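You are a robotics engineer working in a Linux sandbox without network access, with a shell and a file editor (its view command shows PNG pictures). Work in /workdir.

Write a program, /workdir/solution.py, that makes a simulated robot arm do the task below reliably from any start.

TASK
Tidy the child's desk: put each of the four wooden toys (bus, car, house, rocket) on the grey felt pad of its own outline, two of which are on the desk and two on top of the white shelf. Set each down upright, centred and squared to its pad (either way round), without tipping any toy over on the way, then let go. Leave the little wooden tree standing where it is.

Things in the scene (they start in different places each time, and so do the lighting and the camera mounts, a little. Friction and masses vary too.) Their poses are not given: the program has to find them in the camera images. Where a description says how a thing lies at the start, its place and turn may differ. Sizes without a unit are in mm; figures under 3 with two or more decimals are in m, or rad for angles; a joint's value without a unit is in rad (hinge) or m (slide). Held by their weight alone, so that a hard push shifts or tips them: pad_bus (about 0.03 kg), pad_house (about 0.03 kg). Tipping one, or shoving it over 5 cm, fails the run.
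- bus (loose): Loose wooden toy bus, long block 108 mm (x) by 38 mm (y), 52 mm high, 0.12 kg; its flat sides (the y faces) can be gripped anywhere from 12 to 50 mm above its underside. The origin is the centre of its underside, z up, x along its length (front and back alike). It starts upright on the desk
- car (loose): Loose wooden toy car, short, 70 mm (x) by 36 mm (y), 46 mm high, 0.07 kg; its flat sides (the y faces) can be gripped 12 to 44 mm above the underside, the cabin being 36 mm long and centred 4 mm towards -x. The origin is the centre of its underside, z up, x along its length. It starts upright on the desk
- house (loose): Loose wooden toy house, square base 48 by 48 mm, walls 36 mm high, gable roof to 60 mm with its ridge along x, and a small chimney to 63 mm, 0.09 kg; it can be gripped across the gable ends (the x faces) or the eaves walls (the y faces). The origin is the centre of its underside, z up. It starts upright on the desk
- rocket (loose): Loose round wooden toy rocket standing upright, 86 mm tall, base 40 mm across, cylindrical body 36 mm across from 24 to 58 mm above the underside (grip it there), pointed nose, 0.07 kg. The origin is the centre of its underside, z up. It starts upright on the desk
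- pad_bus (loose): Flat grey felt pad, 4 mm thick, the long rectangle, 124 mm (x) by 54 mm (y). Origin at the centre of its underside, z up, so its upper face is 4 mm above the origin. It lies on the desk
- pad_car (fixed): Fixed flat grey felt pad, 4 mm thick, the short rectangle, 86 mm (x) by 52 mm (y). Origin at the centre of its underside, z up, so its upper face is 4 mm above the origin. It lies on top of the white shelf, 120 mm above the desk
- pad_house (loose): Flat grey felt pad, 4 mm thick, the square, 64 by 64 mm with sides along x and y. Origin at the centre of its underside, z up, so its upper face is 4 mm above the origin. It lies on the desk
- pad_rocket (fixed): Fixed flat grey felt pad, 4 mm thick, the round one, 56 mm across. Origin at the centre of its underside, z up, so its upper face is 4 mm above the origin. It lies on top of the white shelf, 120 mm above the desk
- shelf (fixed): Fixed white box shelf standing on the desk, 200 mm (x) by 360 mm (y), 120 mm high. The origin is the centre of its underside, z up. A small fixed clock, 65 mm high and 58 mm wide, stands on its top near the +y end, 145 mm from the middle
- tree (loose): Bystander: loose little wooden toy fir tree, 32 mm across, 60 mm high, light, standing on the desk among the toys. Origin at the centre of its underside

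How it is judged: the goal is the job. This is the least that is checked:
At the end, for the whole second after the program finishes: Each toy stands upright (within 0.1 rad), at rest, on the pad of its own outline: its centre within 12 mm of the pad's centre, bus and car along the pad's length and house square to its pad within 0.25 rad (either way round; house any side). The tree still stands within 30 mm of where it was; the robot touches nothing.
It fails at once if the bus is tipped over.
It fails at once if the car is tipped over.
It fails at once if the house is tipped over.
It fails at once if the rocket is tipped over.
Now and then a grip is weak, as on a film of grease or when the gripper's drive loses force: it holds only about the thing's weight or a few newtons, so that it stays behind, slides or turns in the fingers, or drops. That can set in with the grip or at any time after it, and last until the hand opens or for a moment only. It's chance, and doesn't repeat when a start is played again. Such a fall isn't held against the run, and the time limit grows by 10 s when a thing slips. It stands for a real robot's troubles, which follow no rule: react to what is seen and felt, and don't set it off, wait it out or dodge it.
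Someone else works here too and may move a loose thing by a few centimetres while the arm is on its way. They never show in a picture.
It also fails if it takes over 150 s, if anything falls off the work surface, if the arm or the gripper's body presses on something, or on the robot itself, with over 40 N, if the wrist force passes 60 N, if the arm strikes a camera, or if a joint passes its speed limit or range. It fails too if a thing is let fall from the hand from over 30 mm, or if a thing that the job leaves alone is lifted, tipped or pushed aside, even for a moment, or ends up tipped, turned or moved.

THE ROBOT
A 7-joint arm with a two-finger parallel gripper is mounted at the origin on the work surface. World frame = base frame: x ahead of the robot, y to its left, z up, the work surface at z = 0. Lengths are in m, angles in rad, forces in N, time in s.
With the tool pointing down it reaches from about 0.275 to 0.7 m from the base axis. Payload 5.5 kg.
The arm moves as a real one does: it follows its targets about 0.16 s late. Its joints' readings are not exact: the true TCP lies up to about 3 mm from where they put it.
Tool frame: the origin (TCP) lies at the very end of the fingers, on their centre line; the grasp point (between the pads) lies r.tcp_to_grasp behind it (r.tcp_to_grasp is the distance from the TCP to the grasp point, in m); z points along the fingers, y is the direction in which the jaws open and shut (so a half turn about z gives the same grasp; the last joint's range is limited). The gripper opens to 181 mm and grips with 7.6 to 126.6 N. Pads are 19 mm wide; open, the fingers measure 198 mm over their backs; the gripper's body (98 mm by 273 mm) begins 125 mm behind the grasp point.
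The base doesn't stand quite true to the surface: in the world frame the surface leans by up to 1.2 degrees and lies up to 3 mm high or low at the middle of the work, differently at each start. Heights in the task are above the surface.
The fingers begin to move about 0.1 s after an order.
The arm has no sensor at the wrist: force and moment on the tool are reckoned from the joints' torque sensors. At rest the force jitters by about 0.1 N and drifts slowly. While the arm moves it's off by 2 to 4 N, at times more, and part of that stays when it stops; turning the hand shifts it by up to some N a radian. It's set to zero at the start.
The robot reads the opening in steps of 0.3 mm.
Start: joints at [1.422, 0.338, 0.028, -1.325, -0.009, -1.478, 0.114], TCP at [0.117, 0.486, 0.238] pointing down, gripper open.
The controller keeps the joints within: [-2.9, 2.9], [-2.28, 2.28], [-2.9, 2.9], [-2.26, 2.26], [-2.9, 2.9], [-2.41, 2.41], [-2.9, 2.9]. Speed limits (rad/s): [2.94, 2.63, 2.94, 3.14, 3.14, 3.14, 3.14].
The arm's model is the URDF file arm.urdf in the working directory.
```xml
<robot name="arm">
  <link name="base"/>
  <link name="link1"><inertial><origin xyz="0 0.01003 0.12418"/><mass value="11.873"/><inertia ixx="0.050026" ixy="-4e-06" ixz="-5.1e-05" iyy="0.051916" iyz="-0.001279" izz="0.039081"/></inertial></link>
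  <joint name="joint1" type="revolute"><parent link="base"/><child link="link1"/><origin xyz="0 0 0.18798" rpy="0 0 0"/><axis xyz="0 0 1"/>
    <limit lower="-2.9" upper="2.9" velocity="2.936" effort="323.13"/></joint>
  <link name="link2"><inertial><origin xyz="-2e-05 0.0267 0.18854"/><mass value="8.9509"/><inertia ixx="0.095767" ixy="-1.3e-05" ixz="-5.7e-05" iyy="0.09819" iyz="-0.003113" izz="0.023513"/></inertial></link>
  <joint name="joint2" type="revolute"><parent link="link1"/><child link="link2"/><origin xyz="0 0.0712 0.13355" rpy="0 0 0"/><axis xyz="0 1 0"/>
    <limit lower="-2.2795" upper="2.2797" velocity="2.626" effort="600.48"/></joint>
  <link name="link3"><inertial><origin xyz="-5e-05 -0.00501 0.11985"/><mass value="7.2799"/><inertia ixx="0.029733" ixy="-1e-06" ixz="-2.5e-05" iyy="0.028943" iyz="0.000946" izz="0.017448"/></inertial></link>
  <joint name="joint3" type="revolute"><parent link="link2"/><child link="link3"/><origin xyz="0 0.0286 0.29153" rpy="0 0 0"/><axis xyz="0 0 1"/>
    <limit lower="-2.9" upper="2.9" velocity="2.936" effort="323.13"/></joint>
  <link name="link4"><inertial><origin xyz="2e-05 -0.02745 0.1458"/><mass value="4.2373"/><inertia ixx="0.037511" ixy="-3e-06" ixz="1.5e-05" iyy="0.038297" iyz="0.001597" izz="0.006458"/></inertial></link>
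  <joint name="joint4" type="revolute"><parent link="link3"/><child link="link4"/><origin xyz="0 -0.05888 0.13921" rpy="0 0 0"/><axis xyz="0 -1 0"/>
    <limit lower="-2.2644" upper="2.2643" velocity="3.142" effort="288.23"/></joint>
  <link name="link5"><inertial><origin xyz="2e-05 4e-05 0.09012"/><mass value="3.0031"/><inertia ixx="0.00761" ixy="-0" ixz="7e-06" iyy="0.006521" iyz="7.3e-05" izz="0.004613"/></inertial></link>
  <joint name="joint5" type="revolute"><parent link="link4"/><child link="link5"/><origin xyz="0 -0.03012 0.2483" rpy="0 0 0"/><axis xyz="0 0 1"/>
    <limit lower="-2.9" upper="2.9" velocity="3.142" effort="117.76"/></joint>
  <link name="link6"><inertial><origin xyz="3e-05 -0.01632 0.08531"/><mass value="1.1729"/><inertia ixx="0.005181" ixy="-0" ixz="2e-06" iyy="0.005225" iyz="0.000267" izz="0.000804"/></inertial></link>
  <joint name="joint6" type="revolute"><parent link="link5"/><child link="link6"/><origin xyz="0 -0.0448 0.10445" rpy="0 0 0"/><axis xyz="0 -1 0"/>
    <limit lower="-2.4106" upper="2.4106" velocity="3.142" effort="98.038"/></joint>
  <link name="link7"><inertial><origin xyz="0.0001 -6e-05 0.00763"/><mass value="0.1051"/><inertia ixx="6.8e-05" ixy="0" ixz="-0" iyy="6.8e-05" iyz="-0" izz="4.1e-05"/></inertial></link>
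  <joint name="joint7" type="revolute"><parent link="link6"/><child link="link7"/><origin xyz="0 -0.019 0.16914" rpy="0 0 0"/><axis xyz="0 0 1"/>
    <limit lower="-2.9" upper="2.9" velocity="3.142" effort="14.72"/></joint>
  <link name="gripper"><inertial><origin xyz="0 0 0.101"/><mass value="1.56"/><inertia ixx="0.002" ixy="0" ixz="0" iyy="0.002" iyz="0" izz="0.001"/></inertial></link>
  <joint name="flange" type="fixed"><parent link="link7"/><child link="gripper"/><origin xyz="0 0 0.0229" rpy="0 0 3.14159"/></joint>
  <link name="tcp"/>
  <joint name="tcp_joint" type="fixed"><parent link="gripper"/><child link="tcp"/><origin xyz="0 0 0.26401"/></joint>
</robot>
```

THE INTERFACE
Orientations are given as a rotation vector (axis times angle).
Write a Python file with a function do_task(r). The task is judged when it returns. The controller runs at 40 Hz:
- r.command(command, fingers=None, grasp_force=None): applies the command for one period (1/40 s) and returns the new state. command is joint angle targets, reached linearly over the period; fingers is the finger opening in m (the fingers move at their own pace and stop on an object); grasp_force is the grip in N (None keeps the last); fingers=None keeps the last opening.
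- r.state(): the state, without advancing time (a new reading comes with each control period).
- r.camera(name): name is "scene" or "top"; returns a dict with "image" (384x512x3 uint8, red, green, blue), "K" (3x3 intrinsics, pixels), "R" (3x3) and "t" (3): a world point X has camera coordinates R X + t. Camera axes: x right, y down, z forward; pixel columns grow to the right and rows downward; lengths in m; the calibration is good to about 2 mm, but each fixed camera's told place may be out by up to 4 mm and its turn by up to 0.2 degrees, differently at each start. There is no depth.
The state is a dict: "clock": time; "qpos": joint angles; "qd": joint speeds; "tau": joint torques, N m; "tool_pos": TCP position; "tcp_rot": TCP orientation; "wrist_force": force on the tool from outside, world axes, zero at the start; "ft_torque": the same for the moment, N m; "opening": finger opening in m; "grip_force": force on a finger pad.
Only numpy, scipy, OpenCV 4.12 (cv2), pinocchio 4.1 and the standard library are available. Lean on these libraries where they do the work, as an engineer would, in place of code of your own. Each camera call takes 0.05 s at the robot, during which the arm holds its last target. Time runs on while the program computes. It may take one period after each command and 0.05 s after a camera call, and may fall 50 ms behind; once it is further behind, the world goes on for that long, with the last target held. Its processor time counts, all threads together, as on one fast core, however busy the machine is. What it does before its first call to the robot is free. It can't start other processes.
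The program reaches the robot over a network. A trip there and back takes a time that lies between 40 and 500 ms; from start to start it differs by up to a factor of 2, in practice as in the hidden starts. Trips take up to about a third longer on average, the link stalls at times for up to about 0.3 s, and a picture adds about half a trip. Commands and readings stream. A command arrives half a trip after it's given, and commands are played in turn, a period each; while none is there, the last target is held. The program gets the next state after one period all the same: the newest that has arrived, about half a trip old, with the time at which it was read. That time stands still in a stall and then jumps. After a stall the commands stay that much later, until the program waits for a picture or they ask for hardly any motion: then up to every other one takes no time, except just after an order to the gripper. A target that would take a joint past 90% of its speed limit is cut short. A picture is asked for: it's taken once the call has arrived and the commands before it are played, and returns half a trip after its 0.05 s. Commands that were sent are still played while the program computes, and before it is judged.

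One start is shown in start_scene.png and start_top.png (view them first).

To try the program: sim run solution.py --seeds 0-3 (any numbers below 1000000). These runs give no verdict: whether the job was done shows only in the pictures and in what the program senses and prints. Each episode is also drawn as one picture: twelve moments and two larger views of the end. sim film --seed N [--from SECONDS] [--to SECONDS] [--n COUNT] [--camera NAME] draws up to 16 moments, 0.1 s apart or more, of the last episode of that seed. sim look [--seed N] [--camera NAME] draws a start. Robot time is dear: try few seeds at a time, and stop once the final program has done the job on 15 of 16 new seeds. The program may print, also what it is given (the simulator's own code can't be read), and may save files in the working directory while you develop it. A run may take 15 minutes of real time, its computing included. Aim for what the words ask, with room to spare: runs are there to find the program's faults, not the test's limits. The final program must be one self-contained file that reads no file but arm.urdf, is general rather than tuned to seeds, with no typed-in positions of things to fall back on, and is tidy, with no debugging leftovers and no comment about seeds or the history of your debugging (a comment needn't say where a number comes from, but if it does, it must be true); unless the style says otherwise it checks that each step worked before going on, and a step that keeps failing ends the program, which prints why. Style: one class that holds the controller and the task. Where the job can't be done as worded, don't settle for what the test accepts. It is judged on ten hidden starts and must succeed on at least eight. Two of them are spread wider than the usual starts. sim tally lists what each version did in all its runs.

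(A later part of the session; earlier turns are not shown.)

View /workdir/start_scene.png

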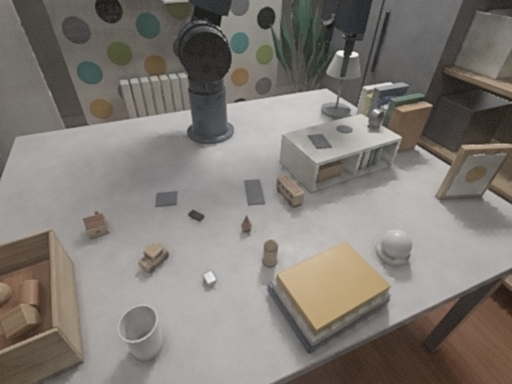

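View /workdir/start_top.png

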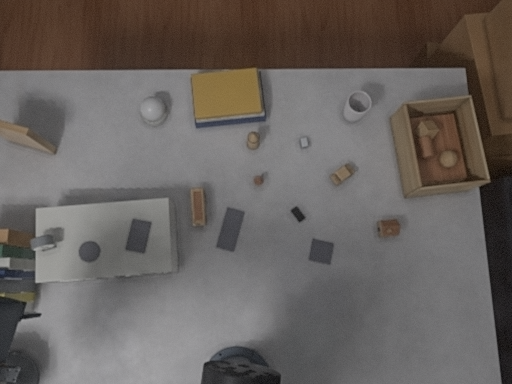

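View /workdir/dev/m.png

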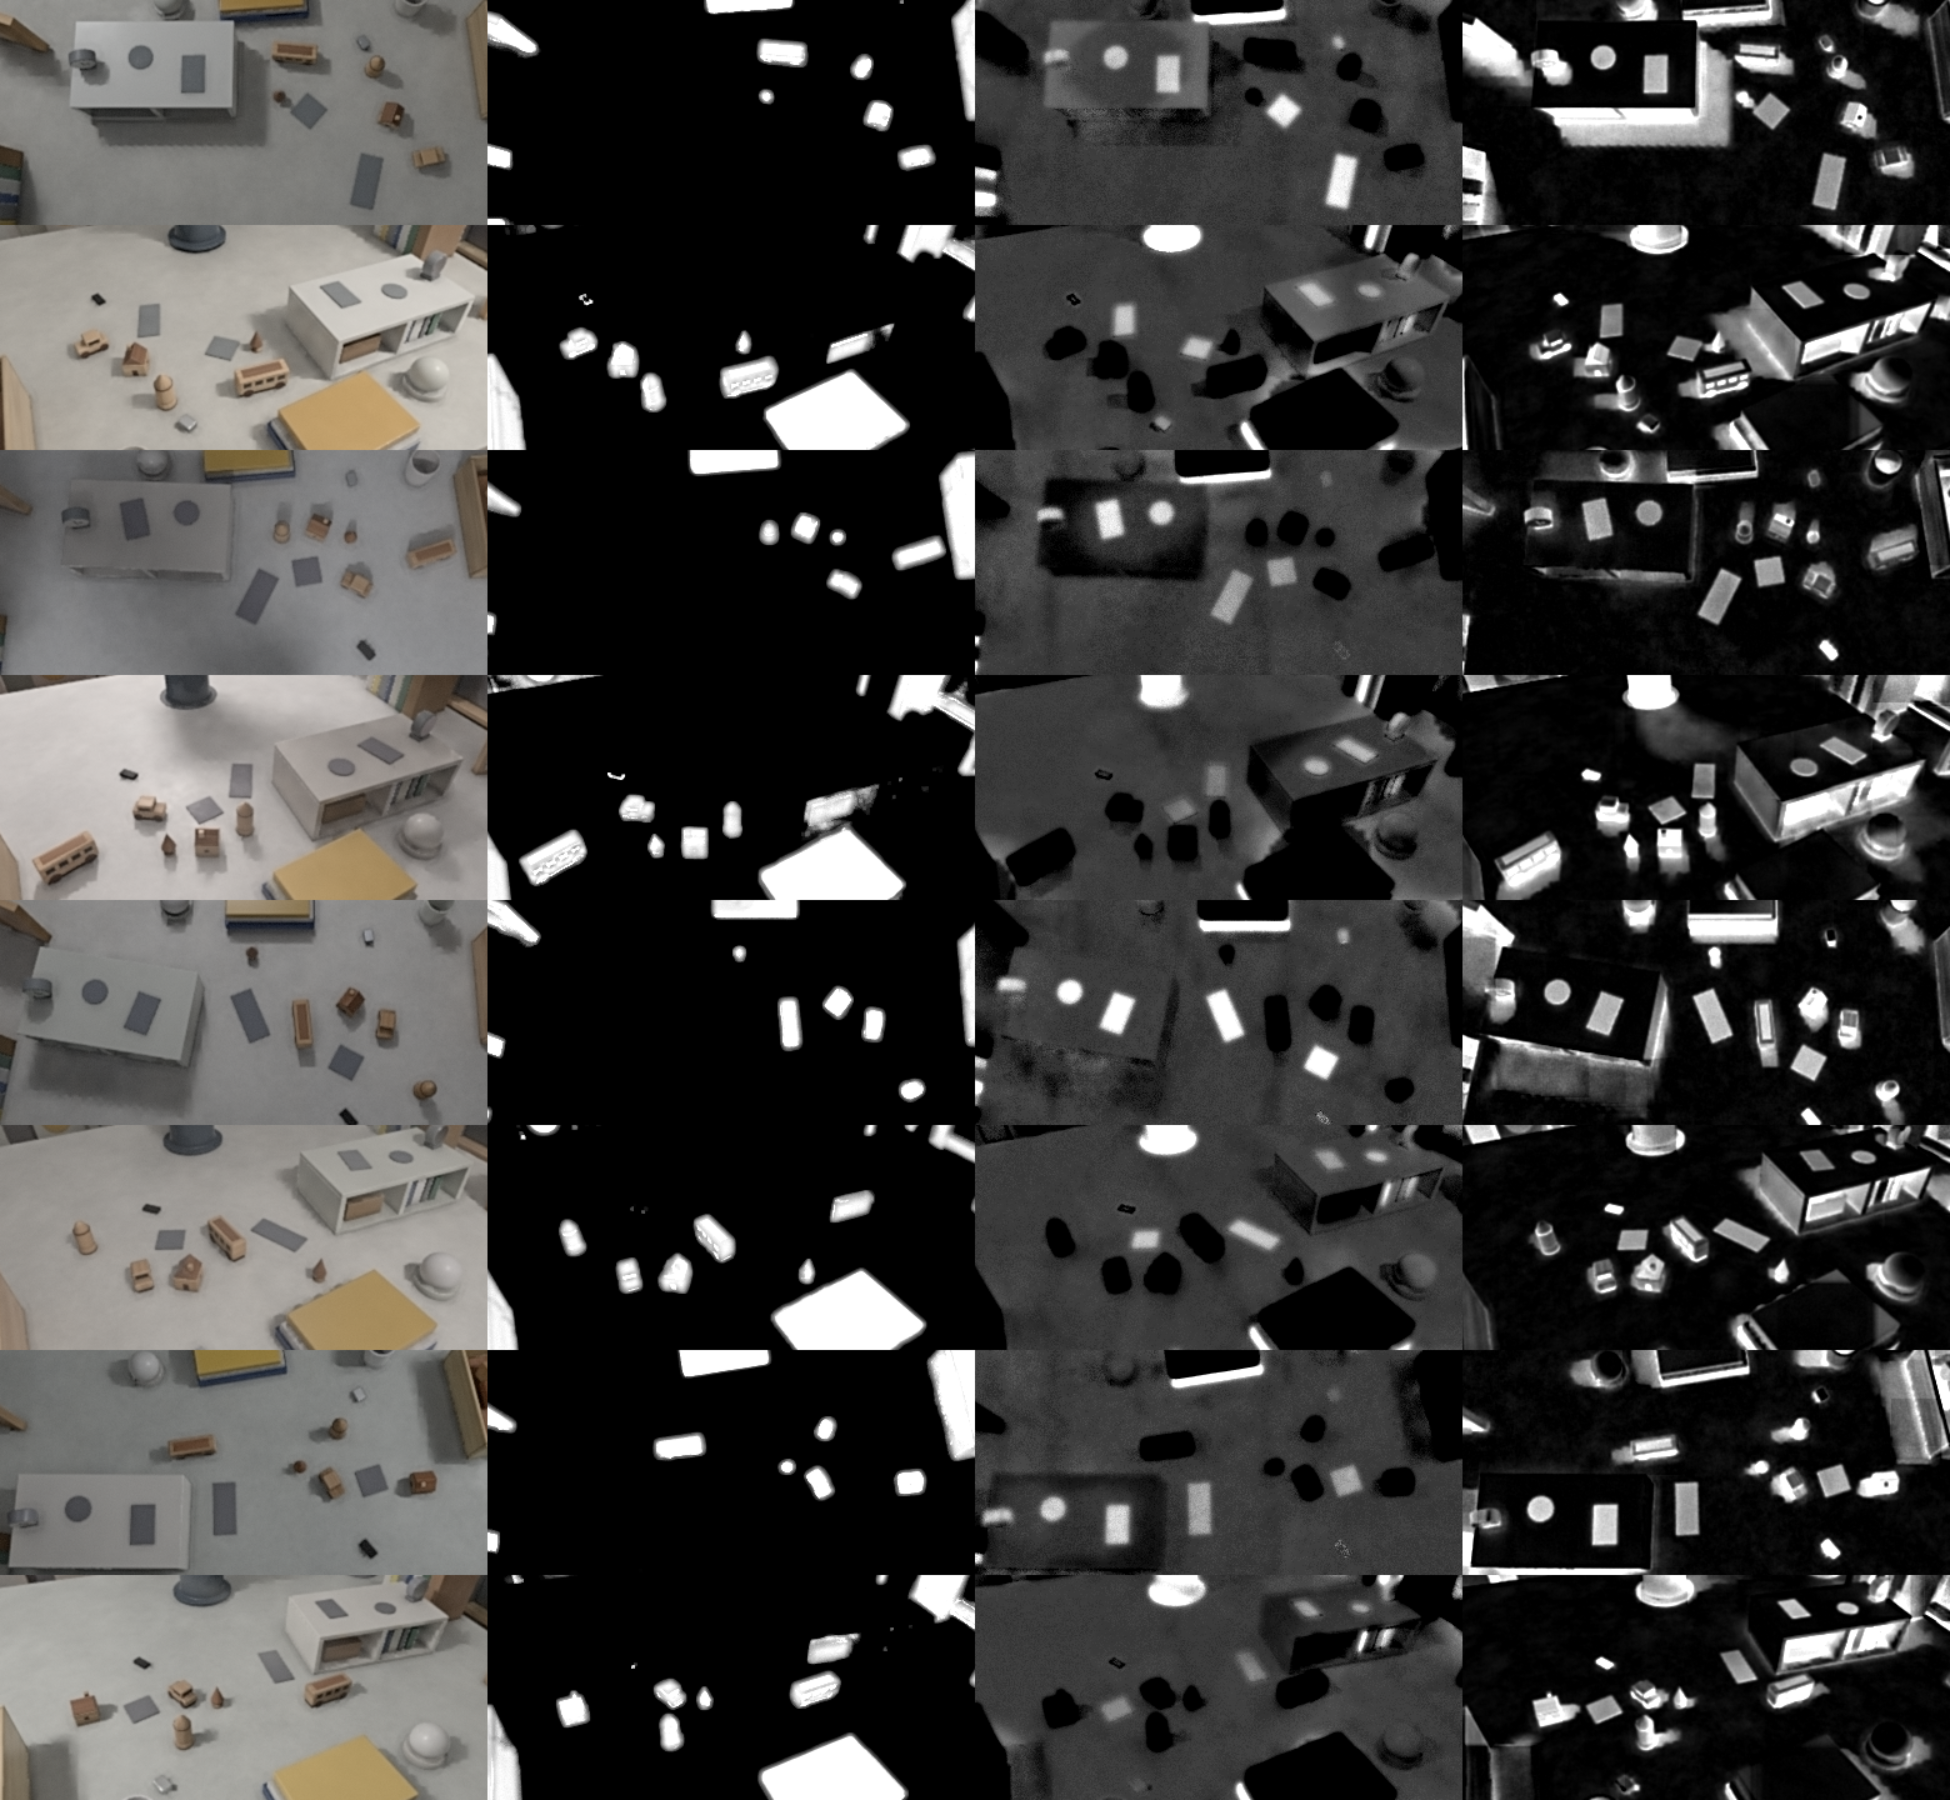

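```bash
cd /workdir; cat > solution.py <<'E'
"""Tidy the desk: stand each wooden toy on the felt pad of its own outline.

Toys are found by fitting solid models to wood-coloured silhouettes, pads and shelf by
their edges.  The task is a loop: survey the desk with the arm parked, move one toy that
is not on its pad, survey again.  Poses are 4x4 matrices in the base frame, in m and rad.
"""
import itertools
from types import SimpleNamespace

import cv2
import numpy as np
import pinocchio as pin
from scipy.ndimage import map_coordinates
from scipy.optimize import least_squares, minimize
from scipy.special import expit


# ------------------------------------------------------------------ geometry
def rectangle(length, width):
    return np.array([[1, 1], [-1, 1], [-1, -1], [1, -1]]) * [length / 2, width / 2]


def circle(diameter, n=16):
    a = np.arange(n) * 2 * np.pi / n
    return np.c_[np.cos(a), np.sin(a)] * diameter / 2


def solid(*layers):
    """Corners of a convex solid, from (outline, height) layers."""
    return np.vstack([np.c_[outline, np.full(len(outline), z)] for outline, z in layers])


def prism(outline, bottom, top):
    return solid((outline, bottom), (outline, top))


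def pose(position=(0, 0, 0), yaw=0.0, pitch=0.0, roll=0.0):
    T = np.eye(4)
    T[:3, :3], T[:3, 3] = pin.rpy.rpyToMatrix(roll, pitch, yaw), position
    return T


def yaw_of(T):
    return np.arctan2(T[1, 0], T[0, 0])


def wrap(angle, period):
    return (angle + period / 2) % period - period / 2


def transform(T, points):
    return points @ T[:3, :3].T + T[:3, 3]


def project(P, points):
    h = transform(P, np.asarray(points))
    return h[..., :2] / h[..., 2:]


def backproject(P, pixel, z):
    h = np.linalg.solve(np.c_[P[:, :2], P[:, 2] * z + P[:, 3]], [*pixel, 1.0])
    return h[:2] / h[2]


def hull(points):
    return points[cv2.convexHull(points.astype(np.float32), returnPoints=False)[:, 0]]


def normals(polygon):
    edge = np.roll(polygon, -1, axis=0) - polygon
    return edge[:, ::-1] * [1, -1] / (np.linalg.norm(edge, axis=1, keepdims=True) + 1e-12)


def outside(polygon, points):
    """How far each point lies outside a convex polygon (negative inside)."""
    n = normals(polygon)
    return (n @ points.T - (n * polygon).sum(1)[:, None]).max(0)


def gap(a, b):
    """Separation of two convex polygons (negative when they overlap)."""
    return max((q @ normals(p).T - (normals(p) * p).sum(1)).min(0).max()
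               for p, q in ((a, b), (b, a)))


def footprint(T, outline):
    return hull(transform(T, solid((outline, 0)))[:, :2])


def rim(outline, step=0.003):
    """Evenly spaced points along an outline, and their outward normals."""
    points, out = [], []
    for a, b, n in zip(outline, np.roll(outline, -1, axis=0), normals(outline)):
        count = max(1, round(np.linalg.norm(b - a) / step))
        points.append(a + (b - a) * (np.arange(count)[:, None] + 0.5) / count)
        out.append(np.tile(n, (count, 1)))
    return solid((np.vstack(points), 0)), solid((np.vstack(out), 0))


def paint(image, polygon, value=1):
    cv2.fillConvexPoly(image, np.round(hull(polygon) * 16).astype(np.int32), value, shift=4)


def disc(radius):
    return cv2.getStructuringElement(cv2.MORPH_ELLIPSE, (2 * radius + 1, 2 * radius + 1))


# ------------------------------------------------------------------ the things
# parts: convex solids; turns: yaws to try in a search; period: yaws that suit the pad alike;
# tip: fingertip height for the grasp; grips: (hand yaw on the toy, width, penalty).
WOOD = {
    "bus": SimpleNamespace(
        parts=[prism(rectangle(.108, .038), .002, .052)],
        turns=np.arange(12) * np.pi / 12, period=np.pi, tip=.022,
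        grips=[(0, .038, 0), (np.pi / 2, .108, .02)]),
    "car": SimpleNamespace(
        parts=[prism(rectangle(.070, .036), .002, .027),
               prism(rectangle(.036, .034) - [.004, 0], .027, .046)],
        turns=np.arange(18) * np.pi / 9, period=np.pi, tip=.016,
        grips=[(0, .036, 0), (np.pi / 2, .070, .02)]),
    "house": SimpleNamespace(
        parts=[solid((rectangle(.048, .048), 0), (rectangle(.048, .048), .036),
                     (rectangle(.048, .001), .060))],
        turns=np.arange(12) * np.pi / 12, period=np.pi / 2, tip=.017,
        grips=[(0, .048, .002), (np.pi / 2, .048, 0)]),
    "rocket": SimpleNamespace(
        parts=[prism(circle(.040), 0, .010),
               solid((circle(.036), .010), (circle(.036), .062), (circle(.004, 4), .086))],
        turns=[0.0], period=np.pi / 12, tip=.030,
        grips=[(k * np.pi / 12, .036, 0) for k in range(12)]),
    "tree": SimpleNamespace(
        parts=[prism(circle(.024), 0, .016), solid((circle(.032), .016), (circle(.002, 4), .060))],
        turns=[0.0]),
}
TOYS = ("bus", "house", "car", "rocket")
SHELF, SHELF_HEIGHT, PAD_HEIGHT = rectangle(.200, .360), .120, .004
CLOCK, CLOCK_HEIGHT = circle(.075) + [0, .145], .065
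PADS = {
    "bus": SimpleNamespace(outline=rectangle(.124, .054), level=0.0,
                           turns=np.arange(30) * np.pi / 30),
    "house": SimpleNamespace(outline=rectangle(.064, .064), level=0.0,
                             turns=np.arange(10) * np.pi / 20),
    "car": SimpleNamespace(outline=rectangle(.086, .052), level=SHELF_HEIGHT,
                           turns=np.arange(24) * np.pi / 24),
    "rocket": SimpleNamespace(outline=circle(.056, 24), level=SHELF_HEIGHT, turns=[0.0]),
}

# ------------------------------------------------------------------ the robot
DT = 1 / 40
FINGER_WIDTH, FINGER_THICKNESS = .019, .0085
BODY, BODY_ABOVE_TIP = rectangle(.098, .273), .125
LINK_RADIUS = .11            # generous, for masking the arm out of pictures
MAX_TWIST = 2.4              # hand yaw against the arm's bearing, within joint 7's range
MAX_JOINT_SPEED = 1.9
GRIP_FORCE = 14.0            # light, so that a toy slides in the pads before a touch gets hard
WORK_RADII = (.22, .80)      # where things are looked for

# ------------------------------------------------------------------ the task
CELL = .003                  # cell size of the plan-view edge maps
MIN_TOY_SCORE, MIN_PAD_SCORE = .55, .45
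PLACE_TOLERANCE, TURN_TOLERANCE = .006, .12
MAX_TRIES = 5
TIME_LIMIT, TRIP_TIME = 150.0, 20.0


class DeskTidier:
    def __init__(self, robot):
        cv2.setNumThreads(1)
        self.robot = robot
        self.model = pin.buildModelFromUrdf("arm.urdf")
        self.data = self.model.createData()
        self.tcp = self.model.getFrameId("tcp")
        self.plane = np.zeros(3)      # desk height at the middle of the work, and its slopes
        self.camera_error = {"top": np.zeros(6), "scene": np.zeros(6)}
        self.wood, self.pads, self.shelf = {}, {}, None
        self.views, self.clutter = [], None
        self.held = None
        self.state = robot.state()
        self.q = np.array(self.state["qpos"])
        self.target = self.park = self.coordinates(self.hand())

    # ============================================================== pictures
    def desk_height(self, xy, plane=None):
        a, b, c = self.plane if plane is None else plane
        return a + b * (xy[0] - np.mean(WORK_RADII)) + c * xy[1]

    def standing(self, xy, yaw, level):
        """Pose of a thing that stands `level` above the desk."""
        return pose([xy[0], xy[1], self.desk_height(xy) + level], yaw)

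    def level_of(self, T):
        return T[2, 3] - self.desk_height(T[:2, 3])

    def projection(self, view, error=None):
        error = self.camera_error[view.name] if error is None else error
        return view.K @ pin.exp3(error[:3]) @ np.c_[view.R, view.t + error[3:]]

    def look(self, *names):
        shots = [(name, self.robot.camera(name)) for name in names]
        self.state = self.robot.state()
        self.views = [self.develop(name, shot) for name, shot in shots]

    def develop(self, name, shot):
        """Turn a picture into maps of wood, brightness, and what the arm hides."""
        view = SimpleNamespace(name=name, **{key: np.array(shot[key]) for key in "KRt"})
        view.P = self.projection(view)
        image = np.asarray(shot["image"], np.float32)
        view.hidden = self.arm_mask(view, image.shape[:2])
        view.grey = np.log(cv2.GaussianBlur(image.mean(2), (0, 0), .7) + 5)

        # Red against blue, less the colour cast of the desk, does not change in shadows.
        total = image[..., 0] + image[..., 2] + 10
        tint = (image[..., 0] - image[..., 2]) / total
        work = np.zeros(tint.shape, np.uint8)
        paint(work, project(view.P, solid((rectangle(.4, .8) + [np.mean(WORK_RADII), 0], 0))))
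        tint -= np.median(tint[(work > 0) & ~view.hidden])
        warmth = tint * total
        peak = cv2.dilate(cv2.blur(warmth, (3, 3)), np.ones((5, 5)))
        wood = np.maximum(warmth / np.maximum(peak, 1), (tint - .05) / .1)
        gate = (cv2.dilate(cv2.medianBlur(tint, 3), np.ones((3, 3))) - .035) / .025
        view.wood = np.clip(wood, 0, 1) * np.clip(gate, 0, 1)

        # Wood-coloured areas thicker than any toy are furniture.
        mask = (view.wood > .5).astype(np.uint8)
        thick = cv2.distanceTransform(mask, cv2.DIST_L2, 3) > (17 if name == "top" else 24)
        reach = cv2.distanceTransform((~thick).astype(np.uint8), cv2.DIST_L2, 3)
        view.furniture = (reach < (24 if name == "top" else 31)) & (view.wood > .1)
        view.no_edge = view.hidden | (cv2.dilate(mask, disc(2)) > 0)
        return view

    def arm_mask(self, view, shape):
        T, half = self.hand(), self.state["opening"] / 2 + FINGER_THICKNESS / 2
        finger = rectangle(FINGER_WIDTH + .008, FINGER_THICKNESS + .008)
        solids = [transform(T, prism(finger + [0, y], -BODY_ABOVE_TIP, .004)) for y in (-half, half)]
        solids.append(transform(T, prism(BODY * 1.08, -.27, .005 - BODY_ABOVE_TIP)))
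        joints = [self.data.oMi[i].translation for i in range(1, 8)]
        ball = solid((circle(2 * LINK_RADIUS), 0)) @ view.R
        solids += [np.vstack([a + ball, b + ball]) for a, b in zip(joints, joints[1:])]
        mask = np.zeros(shape, np.uint8)
        for points in solids:
            paint(mask, project(view.P, points))
        return mask > 0

    # ============================================================== pads and shelf
    def edge_field(self, view, centre, size, level):
        """Plan view of a level about a centre: the brightness gradient, saturated."""
        n = round(size / CELL / 2)
        x, y = np.meshgrid(*(c + CELL * np.arange(-n, n + 1) for c in centre))
        uv = project(view.P, np.dstack([x, y, self.desk_height((x, y)) + level])).astype(np.float32)
        grey = cv2.remap(view.grey, uv, None, cv2.INTER_LINEAR, borderMode=cv2.BORDER_REPLICATE)
        usable = cv2.remap((~view.no_edge).astype(np.float32), uv, None, cv2.INTER_LINEAR)
        field = np.dstack([cv2.Sobel(grey, -1, 1, 0), cv2.Sobel(grey, -1, 0, 1)]) / 8
        return field * (usable / np.hypot(np.linalg.norm(field, axis=2), .03))[..., None]

    def search_pad(self, name, views, centre, size):
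        """Best match of a pad's outline, dark inside, in a square about a centre."""
        pad = PADS[name]
        level = pad.level + PAD_HEIGHT / 2
        field = np.mean([self.edge_field(v, centre, size, level) for v in views], axis=0)
        points, out = rim(pad.outline, CELL / 2)
        n = int(np.linalg.norm(points, axis=1).max() / CELL) + 1
        best = (-np.inf, None)
        for yaw in pad.turns:
            T = pose(yaw=yaw)
            cells = np.round(transform(T, points)[:, :2] / CELL).astype(int) + n
            template = np.zeros((2 * n + 1, 2 * n + 1, 2), np.float32)
            np.add.at(template, (cells[:, 1], cells[:, 0]), transform(T, out)[:, :2] / len(points))
            match = cv2.matchTemplate(field, template, cv2.TM_CCORR)
            _, score, _, cell = cv2.minMaxLoc(match)
            if score > best[0]:
                xy = centre + (np.array(cell) - len(match) // 2) * CELL
                best = (score, self.standing(xy, yaw, level))
        return best

    def fit_pad(self, name, views, T):
        """Slide and turn a pad's outline onto its edges."""
        points, out = rim(PADS[name].outline)
        probes = np.vstack([points + .002 * out, points - .002 * out])
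        weights = []
        for view in views:
            uv = project(view.P @ T, points)
            weights.append(map_coordinates(~view.no_edge, uv.T[::-1], order=0))

        def moved(x):
            return T @ pose([x[0], x[1], 0], x[2] * 20)

        def cost(x):
            total = 0.0
            for view, weight in zip(views, weights):
                uv = project(view.P @ moved(x), probes)
                bright, dark = np.split(map_coordinates(view.grey, uv.T[::-1], order=1), 2)
                total -= weight @ np.tanh((bright - dark) / .4)
            return total

        start = np.vstack([np.zeros(3), .002 * np.eye(3)])
        return moved(minimize(cost, start[0], method="Nelder-Mead",
                              options=dict(initial_simplex=start, xatol=1e-4, fatol=1)).x)

    def track_pad(self, name):
        """Look for a pad near where it was; say whether it is in sight."""
        old = self.pads[name]
        for views in [self.views] + [[view] for view in self.views if len(self.views) > 1]:
            score, T = self.search_pad(name, views, old[:2, 3], .28)
            if score > MIN_PAD_SCORE:
                T = self.fit_pad(name, views, T)
                if len(views) > 1 or not self.same_place(name, T, old, .004, .08):
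                    self.pads[name] = T
                return True
        return False

    def find_shelf(self):
        """The best outline of the shelf's top that holds both of its pads."""
        a, b = sorted((self.pads[n][:2, 3] for n in ("car", "rocket")), key=lambda p: p[1])
        centre, guess = (a + b) / 2, np.arctan2(*(b - a)[::-1]) - np.pi / 2
        fields = [self.edge_field(view, centre, .62, SHELF_HEIGHT) for view in self.views]
        n, (w, h) = len(fields[0]) // 2, np.round(SHELF[0] / CELL).astype(int)
        best = (-np.inf, None)
        for yaw in guess + np.arange(-.9, .9, .025):
            turn = pose(yaw=yaw)[:2, :2]
            warp = cv2.getRotationMatrix2D((n, n), np.degrees(yaw), 1)
            square = [cv2.warpAffine(f, warp, f.shape[:2]) @ turn.astype(np.float32) for f in fields]
            sides = sum(np.sqrt(abs(cv2.blur(f[..., 0], (1, h)))) for f in square)
            ends = sum(np.sqrt(abs(cv2.blur(f[..., 1], (w, 1)))) for f in square)
            sides, ends = cv2.blur(sides, (1, h)), cv2.blur(ends, (w, 1))
            score = (np.roll(sides, w, 1) + np.roll(sides, -w, 1)
                     + np.roll(ends, h, 0) + np.roll(ends, -h, 0))
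            i, j = np.maximum((SHELF[0] - .026 - abs((b - a) @ turn) / 2) / CELL, 0).astype(int)
            _, value, _, cell = cv2.minMaxLoc(score[n - j:n + j + 1, n - i:n + i + 1])
            if value > best[0]:
                xy = centre + turn @ (np.array(cell) - [i, j]) * CELL
                best = (value, self.standing(xy, yaw, 0))
        self.shelf = best[1]

    # ============================================================== toys
    def outlines(self, name, view, T):
        return [project(view.P @ T, part) for part in WOOD[name].parts]

    def unknown(self, name, view, others):
        """Pixels that say nothing about a toy: the arm, furniture and the other toys."""
        mask = np.zeros(view.wood.shape, np.uint8)
        for other, T in others.items():
            if other != name:
                for outline in self.outlines(other, view, T):
                    paint(mask, outline)
        return view.hidden | view.furniture | (cv2.dilate(mask, disc(2)) > 0)

    def search_toy(self, name, guesses, radius, others):
        """Best of some guessed poses, each shifted by up to `radius` over its level."""
        steps = np.arange(-radius, radius + 1e-6, .002)
        shifts = np.array([[x, y, 0] for x in steps for y in steps])
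        spans = []
        for view in self.views:
            here = project(view.P, guesses[0][:3, 3])
            moves = np.round(project(view.P, guesses[0][:3, 3] + shifts) - here).astype(int)
            corners = np.vstack([o for T in guesses for o in self.outlines(name, view, T)])
            low = np.floor(corners.min(0)).astype(int) - 5
            size = np.ceil(corners.max(0)).astype(int) + 6 - low
            evidence = np.where(self.unknown(name, view, others), 0, view.wood - .5)
            origin, extent = low + moves.min(0), size + np.ptp(moves, axis=0)
            window = cv2.warpAffine(evidence.astype(np.float32),
                                    np.c_[np.eye(2), -origin], tuple(extent.tolist()))
            spans.append((view, low, size, window, moves - moves.min(0)))
        best = (-np.inf, None)
        for T in guesses:
            score = 0.0
            for view, low, size, window, moves in spans:
                inside = np.zeros(size[::-1], np.float32)
                for outline in self.outlines(name, view, T):
                    paint(inside, outline - low)
                ring = cv2.dilate(inside, disc(4)) - inside
                match = cv2.matchTemplate(window, inside / inside.sum() - ring / ring.sum(),
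                                          cv2.TM_CCORR)
                score = score + match[moves[:, 1], moves[:, 0]] / len(spans)
            if score.max() > best[0]:
                best = (score.max(), pose(shifts[score.argmax()]) @ T)
        return best

    def fit_toy(self, name, views, moved, spread, others):
        """Fit the pose moved(x) to the silhouettes; `spread` is how far x may be expected to go.

        Returns the overlap of model and silhouettes (0 to 1) and x.
        """
        spread, samples = np.array(spread), []
        for view in views:
            near = np.zeros(view.wood.shape, np.uint8)
            for outline in self.outlines(name, view, moved(0 * spread)):
                paint(near, outline)
            v, u = np.nonzero((cv2.dilate(near, disc(6)) > 0) & ~self.unknown(name, view, others))
            samples.append((view, np.c_[u, v].astype(float), view.wood[v, u]))
        seen = np.concatenate([wood for _, _, wood in samples])

        def drawn(x):
            T = moved(x * spread)
            return np.concatenate([
                expit(-np.min([outside(hull(o), uv) for o in self.outlines(name, view, T)], 0) / .6)
                for view, uv, _ in samples])

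        x = least_squares(lambda x: np.r_[drawn(x) - seen, x / 2], 0 * spread,
                          loss="soft_l1", f_scale=.3, ftol=2e-3, max_nfev=12).x
        model = drawn(x)
        return np.minimum(model, seen).sum() / (np.maximum(model, seen).sum() + 5), x * spread

    def settle_toy(self, name, views, T, others):
        """Fit the place and yaw of a toy that rests on a level surface."""
        def moved(x):
            return pose(T[:3, 3] + [x[0], x[1], 0], x[2]) @ pose(-T[:3, 3]) @ T

        score, x = self.fit_toy(name, views, moved, [.01, .01, .3], others)
        return score, moved(x)

    def support(self, xy, level):
        """The level at a point on the desk or shelf, counting a pad that lies there."""
        on_pad = any(PADS[n].level == level
                     and outside(footprint(T, PADS[n].outline), xy[None])[0] < 0
                     for n, T in self.pads.items())
        return level + PAD_HEIGHT * on_pad

    def guesses(self, name, xy, level):
        return [self.standing(xy, yaw, self.support(xy, level)) for yaw in WOOD[name].turns]

    def blobs(self):
        """(place, level, radius) of the toy-sized patches of wood in the top view."""
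        top = self.views[0]
        mask = ((top.wood > .5) & ~top.furniture & ~top.hidden).astype(np.uint8)
        _, _, stats, centres = cv2.connectedComponentsWithStats(
            cv2.morphologyEx(mask, cv2.MORPH_OPEN, disc(2)))
        for (_, _, w, h, area), pixel in zip(stats[1:], centres[1:]):
            xy, level = backproject(top.P, pixel, SHELF_HEIGHT + .03), SHELF_HEIGHT
            if outside(footprint(self.shelf, SHELF), xy[None])[0] > 0:
                xy, level = backproject(top.P, pixel, .03), 0.0
            if 40 < area < 3000 and WORK_RADII[0] < np.linalg.norm(xy) < WORK_RADII[1]:
                yield xy, level, np.clip(.0015 * max(w, h) - .01, .016, .12)

    def find_toys(self):
        """Give each toy and the tree its own patch of wood, for the best match in all."""
        blobs = list(self.blobs())
        options = {}
        for name in WOOD:
            found = [self.search_toy(name, self.guesses(name, xy, level), radius, {})
                     for xy, level, radius in blobs]
            found.sort(key=lambda option: -option[0])
            options[name] = [self.settle_toy(name, self.views, T, {})
                             for score, T in found[:3] if score > found[0][0] - .15]
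            options[name].append((0.0, None))

        def merit(choice):
            places = [T[:3, 3] for _, T in choice if T is not None]
            apart = all(np.linalg.norm(a - b) > .03 for a, b in itertools.combinations(places, 2))
            return apart * sum(score for score, _ in choice)

        choice = max(itertools.product(*options.values()), key=merit)
        found = {name: T for name, (_, T) in zip(WOOD, choice) if T is not None}
        fits = {name: self.settle_toy(name, self.views, T, found) for name, T in found.items()}
        self.wood = {name: T for name, (score, T) in fits.items() if score > MIN_TOY_SCORE}
        return fits

    def track_toy(self, name):
        """Look for a toy near where it was; say whether it is in sight."""
        old = self.wood[name]
        score, T = self.settle_toy(name, self.views, old, self.wood)
        if score > MIN_TOY_SCORE + .15 and np.linalg.norm(T[:3, 3] - old[:3, 3]) < .004:
            if abs(yaw_of(T @ np.linalg.inv(old))) < .15 or len(WOOD[name].turns) == 1:
                return True
        guesses = [old @ pose(yaw=yaw) for yaw in WOOD[name].turns]
        _, T = self.search_toy(name, guesses, .07, self.wood)
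        score, T = self.settle_toy(name, self.views, T, self.wood)
        if score > MIN_TOY_SCORE:
            self.wood[name] = T
        return score > MIN_TOY_SCORE

    # ============================================================== the whole scene
    def calibrate(self, sightings):
        """Correct the cameras and the desk plane so that both views agree.

        A sighting is a point's estimated position in each view, at a known level.
        """
        pixels = np.array([[project(v.P, p) for v, p in zip(self.views, s)] for s in sightings])
        points = np.array([s[0] for s in sightings])
        levels = points[:, 2] - self.desk_height(points.T)
        spread = np.array(([.0018] * 3 + [.002] * 3) * 2 + [.002, .01, .01])

        def misfit(x):
            errors, xy = x[:15] * spread, points[:, :2] + x[15:].reshape(-1, 2) / 1000
            moved = np.c_[xy, self.desk_height(xy.T, errors[12:]) + levels]
            seen = [project(self.projection(view, errors[6 * i:6 * i + 6]), moved) - pixels[:, i]
                    for i, view in enumerate(self.views)]
            return np.r_[np.ravel(seen) / .35, x[:15]]

        errors = least_squares(misfit, np.zeros(15 + 2 * len(points)), loss="soft_l1",
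                               f_scale=2, ftol=1e-3).x[:15] * spread
        before, self.plane = self.plane, errors[12:]
        for i, view in enumerate(self.views):
            self.camera_error[view.name] = errors[6 * i:6 * i + 6]
            view.P = self.projection(view)
        for T in [*self.pads.values(), *self.wood.values()]:
            T[2, 3] += self.desk_height(T[:2, 3]) - self.desk_height(T[:2, 3], before)

    def first_survey(self):
        """Find everything from scratch and calibrate the cameras on it."""
        self.look("top", "scene")
        top, scene = self.views
        sightings = []
        for name in PADS:
            score, T = self.search_pad(name, [top], np.array([np.mean(WORK_RADII), 0]), 1.3)
            if score < MIN_PAD_SCORE:
                raise RuntimeError(f"the {name}'s pad is not to be seen")
            self.pads[name] = T = self.fit_pad(name, [top], T)
            size = 2 * np.linalg.norm(PADS[name].outline[0]) + .06
            score, other = self.search_pad(name, [scene], T[:2, 3], size)
            if score > MIN_PAD_SCORE:
                sightings.append([T[:3, 3].copy(), self.fit_pad(name, [scene], other)[:3, 3]])
        self.calibrate(sightings)
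        self.find_shelf()
        sightings = [[self.fit_pad(name, [view], T)[:3, 3] for view in self.views]
                     for name, T in self.pads.items()]
        self.find_toys()
        for name, T in self.wood.items():
            fits = [self.settle_toy(name, [view], T, self.wood) for view in self.views]
            sightings.append([T[:3, 3] + [0, 0, .025] for _, T in fits])
        self.calibrate(sightings)
        self.pads = {name: self.fit_pad(name, self.views, T) for name, T in self.pads.items()}
        self.wood = {name: self.settle_toy(name, self.views, T, self.wood)[1]
                     for name, T in self.wood.items()}
        self.map_clutter()

    def survey(self):
        self.look("top", "scene")
        for name in PADS:
            if PADS[name].level == 0:
                self.track_pad(name)
        self.find_toys()
        self.map_clutter()

    def map_clutter(self):
        """Mark what is neither bare desk nor a known thing in the top view."""
        top = self.views[0]
        known = self.unknown(None, top, self.wood) & ~top.furniture
        known = known.astype(np.uint8)
        for name, T in self.pads.items():
            paint(known, project(top.P @ T, solid((PADS[name].outline, 0))))
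        contrast = cv2.morphologyEx(top.grey, cv2.MORPH_GRADIENT, disc(1))
        marks = ((contrast > .12) | (top.wood > .5)) & (cv2.dilate(known, disc(2)) == 0)
        self.clutter = (top.P, cv2.blur(marks.astype(np.float32), (9, 9)))

    def same_place(self, name, a, b, distance, angle):
        turn = abs(wrap(yaw_of(a) - yaw_of(b), WOOD[name].period))
        return (np.linalg.norm(a[:2, 3] - b[:2, 3]) < distance
                and (turn < angle or name == "rocket"))

    # ============================================================== motion
    def hand(self):
        pin.framesForwardKinematics(self.model, self.data, np.array(self.state["qpos"]))
        return self.data.oMf[self.tcp].homogeneous.copy()

    def coordinates(self, T):
        """Radius, bearing, height and twist of a downward hand pose."""
        bearing = np.arctan2(T[1, 3], T[0, 3])
        return np.array([np.hypot(T[0, 3], T[1, 3]), bearing, T[2, 3],
                         wrap(yaw_of(T) - bearing, 2 * np.pi)])


def do_task(r):
    DeskTidier(r).run()
E
cat > dev/off.py <<'E'
import sys,pickle,time,cv2,numpy as np
sys.path.insert(0,'.')
import solution as S
np.set_printoptions(precision=1,suppress=True,linewidth=200)
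class Fake:
    tcp_to_grasp=.0115
    def __init__(s,f): s.d=pickle.load(open(f,'rb')); s.k=0
    def state(s): return dict(qpos=np.array([1.422,0.338,0.028,-1.325,-0.009,-1.478,0.114]),opening=.18,clock=0)
    def camera(s,n): return [c for m,c in s.d if m==n][s.k]
def draw(t,v,img):
    im=cv2.resize(img[...,::-1],None,fx=2,fy=2,interpolation=2)
    def pl(p,c): cv2.polylines(im,[np.round((S.hull(p)*2+.5)*16).astype(np.int32)],True,c,1,cv2.LINE_AA,4)
    cols=dict(bus=(0,0,255),car=(0,255,0),house=(255,0,0),rocket=(0,255,255),tree=(255,0,255))
    for n,T in t.wood.items():
        for o in t.outlines(n,v,T): pl(o,cols[n])
    for n,T in t.pads.items(): pl(S.project(v.P@T,S.solid((S.PADS[n].outline,0))),cols[n])
    pl(S.project(v.P@t.shelf,S.solid((S.SHELF,.12))),(255,255,0))
    return im
if __name__=='__main__':
  tiles=[]
  for s in sys.argv[1:]:
    f=Fake(f'dev/data/s{s}.pkl'); t=S.DeskTidier(f)
    sp=t.search_pad; sc=[]
    t.search_pad=lambda *a:(lambda r:(sc.append(round(r[0],2)),r)[1])(sp(*a))
    t0=time.process_time(); t.first_survey(); t1=time.process_time()
    w=dict(t.wood); f.k=1; t.look('top','scene'); fits=t.find_toys(); t2=time.process_time()
    print(s,'cpu %.2f %.2f'%(t1-t0,t2-t1),'pads',sc,{n:round(float(v[0]),2) for n,v in fits.items()},'plane',t.plane*1000)
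    d=lambda n,T:(t.settle_toy(n,t.views[:1],T,t.wood)[1]-t.settle_toy(n,t.views[1:],T,t.wood)[1])[:2,3]*1000
    print('    view diff',*[d(n,T) for n,T in t.wood.items()],'r',np.array([np.hypot(*T[:2,3])*1000 for T in [*t.wood.values(),*t.pads.values()]]).round())
    tiles.append(np.hstack([draw(t,t.views[0],f.camera('top')['image'])[200:600,30:860],draw(t,t.views[1],f.camera('scene')['image'])[220:620,100:930]]))
  for i in range(0,len(tiles),4): cv2.imwrite(f'dev/m{i//4}.png',np.vstack(tiles[i:i+4]))
E
OMP_NUM_THREADS=1 OPENBLAS_NUM_THREADS=1 python3 dev/off.py $(seq 0 15)
```

View /workdir/dev/m1.png

```text
0 cpu 1.40 0.36 pads [0.95, 0.92, 0.95, 0.94, 0.96, 0.95, 0.98, 0.97] {'bus': 0.84, 'car': 0.83, 'house': 0.86, 'rocket': 0.87, 'tree': 0.81} plane [2.7 5.8 6.8]
    view diff [ 1.8 -0.4] [-0.3 -0.6] [-0.3  0.6] [0.4 0.2] [-0.4 -0.2] r [647. 709. 698. 587. 562. 459. 472. 646. 689.]
1 cpu 1.38 0.40 pads [0.95, 0.94, 0.95, 0.94, 0.97, 0.95, 0.98, 0.96] {'bus': 0.88, 'car': 0.87, 'house': 0.89, 'rocket': 0.87, 'tree': 0.83} plane [-1.4 -7.1  0.3]
    view diff [ 0.6 -0.3] [2.4 0.1] [-1.3 -0.9] [-0.8  1. ] [-0.9  0.9] r [684. 644. 717. 650. 532. 509. 564. 561. 625.]
2 cpu 1.31 0.34 pads [0.95, 0.94, 0.94, 0.93, 0.97, 0.95, 0.99, 0.96] {'bus': 0.89, 'car': 0.86, 'house': 0.85, 'rocket': 0.88, 'tree': 0.84} plane [ 0.3  1.7 12.3]
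    view diff [ 0.1 -0.9] [ 0.5 -0.6] [ 1.5 -0.3] [0.5 0.2] [-0.6  0.2] r [689. 485. 521. 684. 582. 461. 492. 602. 660.]
3 cpu 1.40 0.40 pads [0.95, 0.93, 0.91, 0.89, 0.95, 0.94, 0.98, 0.95] {'bus': 0.88, 'car': 0.85, 'house': 0.88, 'rocket': 0.87, 'tree': 0.83} plane [-0.7 19.9  2.9]
    view diff [ 1.1 -1.7] [ 0.2 -0.8] [0.4 0.1] [ 0. -0.] [-0.9  0.5] r [673. 572. 600. 687. 566. 439. 544. 607. 682.]
4 cpu 1.32 0.35 pads [0.94, 0.89, 0.95, 0.94, 0.96, 0.92, 0.98, 0.95] {'bus': 0.83, 'car': 0.83, 'house': 0.86, 'rocket': 0.85, 'tree': 0.8} plane [ 1.2 -0.7 -2.6]
    view diff [ 0.2 -0.9] [ 1.2 -0.9] [1.  1.9] [-0.5  0. ] [ 1.2 -0.3] r [643. 639. 559. 568. 416. 570. 532. 587. 674.]
5 cpu 1.28 0.32 pads [0.96, 0.95, 0.95, 0.73, 0.97, 0.92, 0.98, 0.95] {'bus': 0.85, 'car': 0.83, 'house': 0.89, 'rocket': 0.84, 'tree': 0.82} plane [-0.6 -7.4 17.3]
    view diff [ 3.1 -0.7] [ 2.3 -1.2] [-1.3 -0.4] [-0.8 -0.3] [-1.1  0.7] r [477. 554. 611. 613. 568. 608. 523. 612. 527.]
6 cpu 1.28 0.36 pads [0.95, 0.92, 0.95, 0.93, 0.95, 0.9, 0.96, 0.94] {'bus': 0.87, 'car': 0.81, 'house': 0.86, 'rocket': 0.82, 'tree': 0.8} plane [ 0.1 -9.  -2. ]
    view diff [ 1.  -2.2] [2.2 0.1] [-0.2  1.4] [-1.  -0.1] [-1.8  0.8] r [711. 557. 656. 626. 658. 472. 549. 679. 659.]
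7 cpu 1.36 0.40 pads [0.96, 0.94, 0.94, 0.91, 0.96, 0.89, 0.98, 0.94] {'bus': 0.86, 'car': 0.84, 'house': 0.88, 'rocket': 0.87, 'tree': 0.8} plane [ 0.9  3.8 10.9]
    view diff [ 2.3 -0.3] [ 2.5 -0.5] [-1.   0.2] [-0.5  0.2] [-0.3  0.6] r [528. 612. 619. 548. 689. 536. 488. 553. 644.]
8 cpu 1.36 0.39 pads [0.95, 0.93, 0.95, 0.91, 0.95, 0.89, 0.97, 0.94] {'bus': 0.82, 'car': 0.83, 'house': 0.84, 'rocket': 0.85, 'tree': 0.77} plane [-1.6  3.6 -4.6]
    view diff [ 1.1 -0.7] [ 2.3 -0.5] [-0.4  1. ] [-0.1  0.1] [-1.  -0.2] r [717. 588. 659. 628. 499. 540. 485. 564. 552.]
9 cpu 1.35 0.37 pads [0.94, 0.92, 0.93, 0.9, 0.95, 0.9, 0.97, 0.94] {'bus': 0.86, 'car': 0.86, 'house': 0.87, 'rocket': 0.87, 'tree': 0.81} plane [ 0.5  1.4 -5.2]
    view diff [ 2.5 -0.4] [ 0.1 -1.3] [-0.5  0.4] [0.4 0.3] [-4.2  1.9] r [608. 690. 667. 594. 518. 505. 449. 639. 620.]
10 cpu 1.31 0.38 pads [0.93, 0.92, 0.93, 0.91, 0.96, 0.93, 0.98, 0.95] {'bus': 0.82, 'car': 0.82, 'house': 0.87, 'rocket': 0.86, 'tree': 0.78} plane [0.4 1.3 8.4]
    view diff [ 2.5 -1.5] [-0.  -0.1] [-1.1 -0.1] [2.  0.1] [-1.1 -0.2] r [593. 701. 654. 589. 528. 429. 550. 515. 601.]
11 cpu 1.33 0.33 pads [0.96, 0.94, 0.95, 0.94, 0.96, 0.93, 0.98, 0.96] {'bus': 0.88, 'car': 0.83, 'house': 0.9, 'rocket': 0.9, 'tree': 0.83} plane [-1.2 12.  -5.6]
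    view diff [1.5 0.1] [1.3 0.1] [-0.2 -0.9] [-0.2  0.2] [-1.8  0.4] r [614. 690. 490. 648. 511. 510. 586. 588. 475.]
12 cpu 1.35 0.38 pads [0.96, 0.93, 0.93, 0.92, 0.96, 0.94, 0.98, 0.96] {'bus': 0.87, 'car': 0.86, 'house': 0.9, 'rocket': 0.88, 'tree': 0.83} plane [ -0.9  16.2 -10.5]
    view diff [ 2.2 -0.5] [ 0.9 -0.3] [0.9 0.3] [ 0.3 -0.4] [-0.8  0.5] r [610. 517. 612. 645. 541. 452. 560. 474. 590.]
13 cpu 1.35 0.42 pads [0.96, 0.95, 0.94, 0.92, 0.93, 0.89, 0.96, 0.92] {'bus': 0.87, 'car': 0.83, 'house': 0.86, 'rocket': 0.83, 'tree': 0.79} plane [ 0.5  5.2 -2.4]
    view diff [0.5 0.5] [ 0.6 -1.4] [ 1.3 -0.9] [ 1.9 -0.1] [-2.   0.8] r [664. 605. 632. 490. 571. 465. 470. 562. 669.]
14 cpu 1.32 0.46 pads [0.95, 0.93, 0.95, 0.66, 0.97, 0.92, 0.98, 0.95] {'bus': 0.82, 'car': 0.82, 'house': 0.86, 'rocket': 0.84, 'tree': 0.77} plane [-0.3 10.8 -6.3]
    view diff [ 1.8 -0.7] [ 2.2 -0. ] [-1.2 -0.1] [-0.7 -0.4] [0.3 0.5] r [612. 680. 629. 627. 536. 588. 545. 631. 586.]
15 cpu 1.29 0.39 pads [0.93, 0.85, 0.93, 0.73, 0.96, 0.93, 0.98, 0.35] {'bus': 0.83, 'car': 0.55, 'rocket': 0.84, 'tree': 0.79} plane [ -1.4 -59.1  19.8]
    view diff [11.7 -2.4] [ 1.7 -0.3] [ 3.9 -1.5] r [628. 549. 559. 484. 460. 593. 869.]
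```

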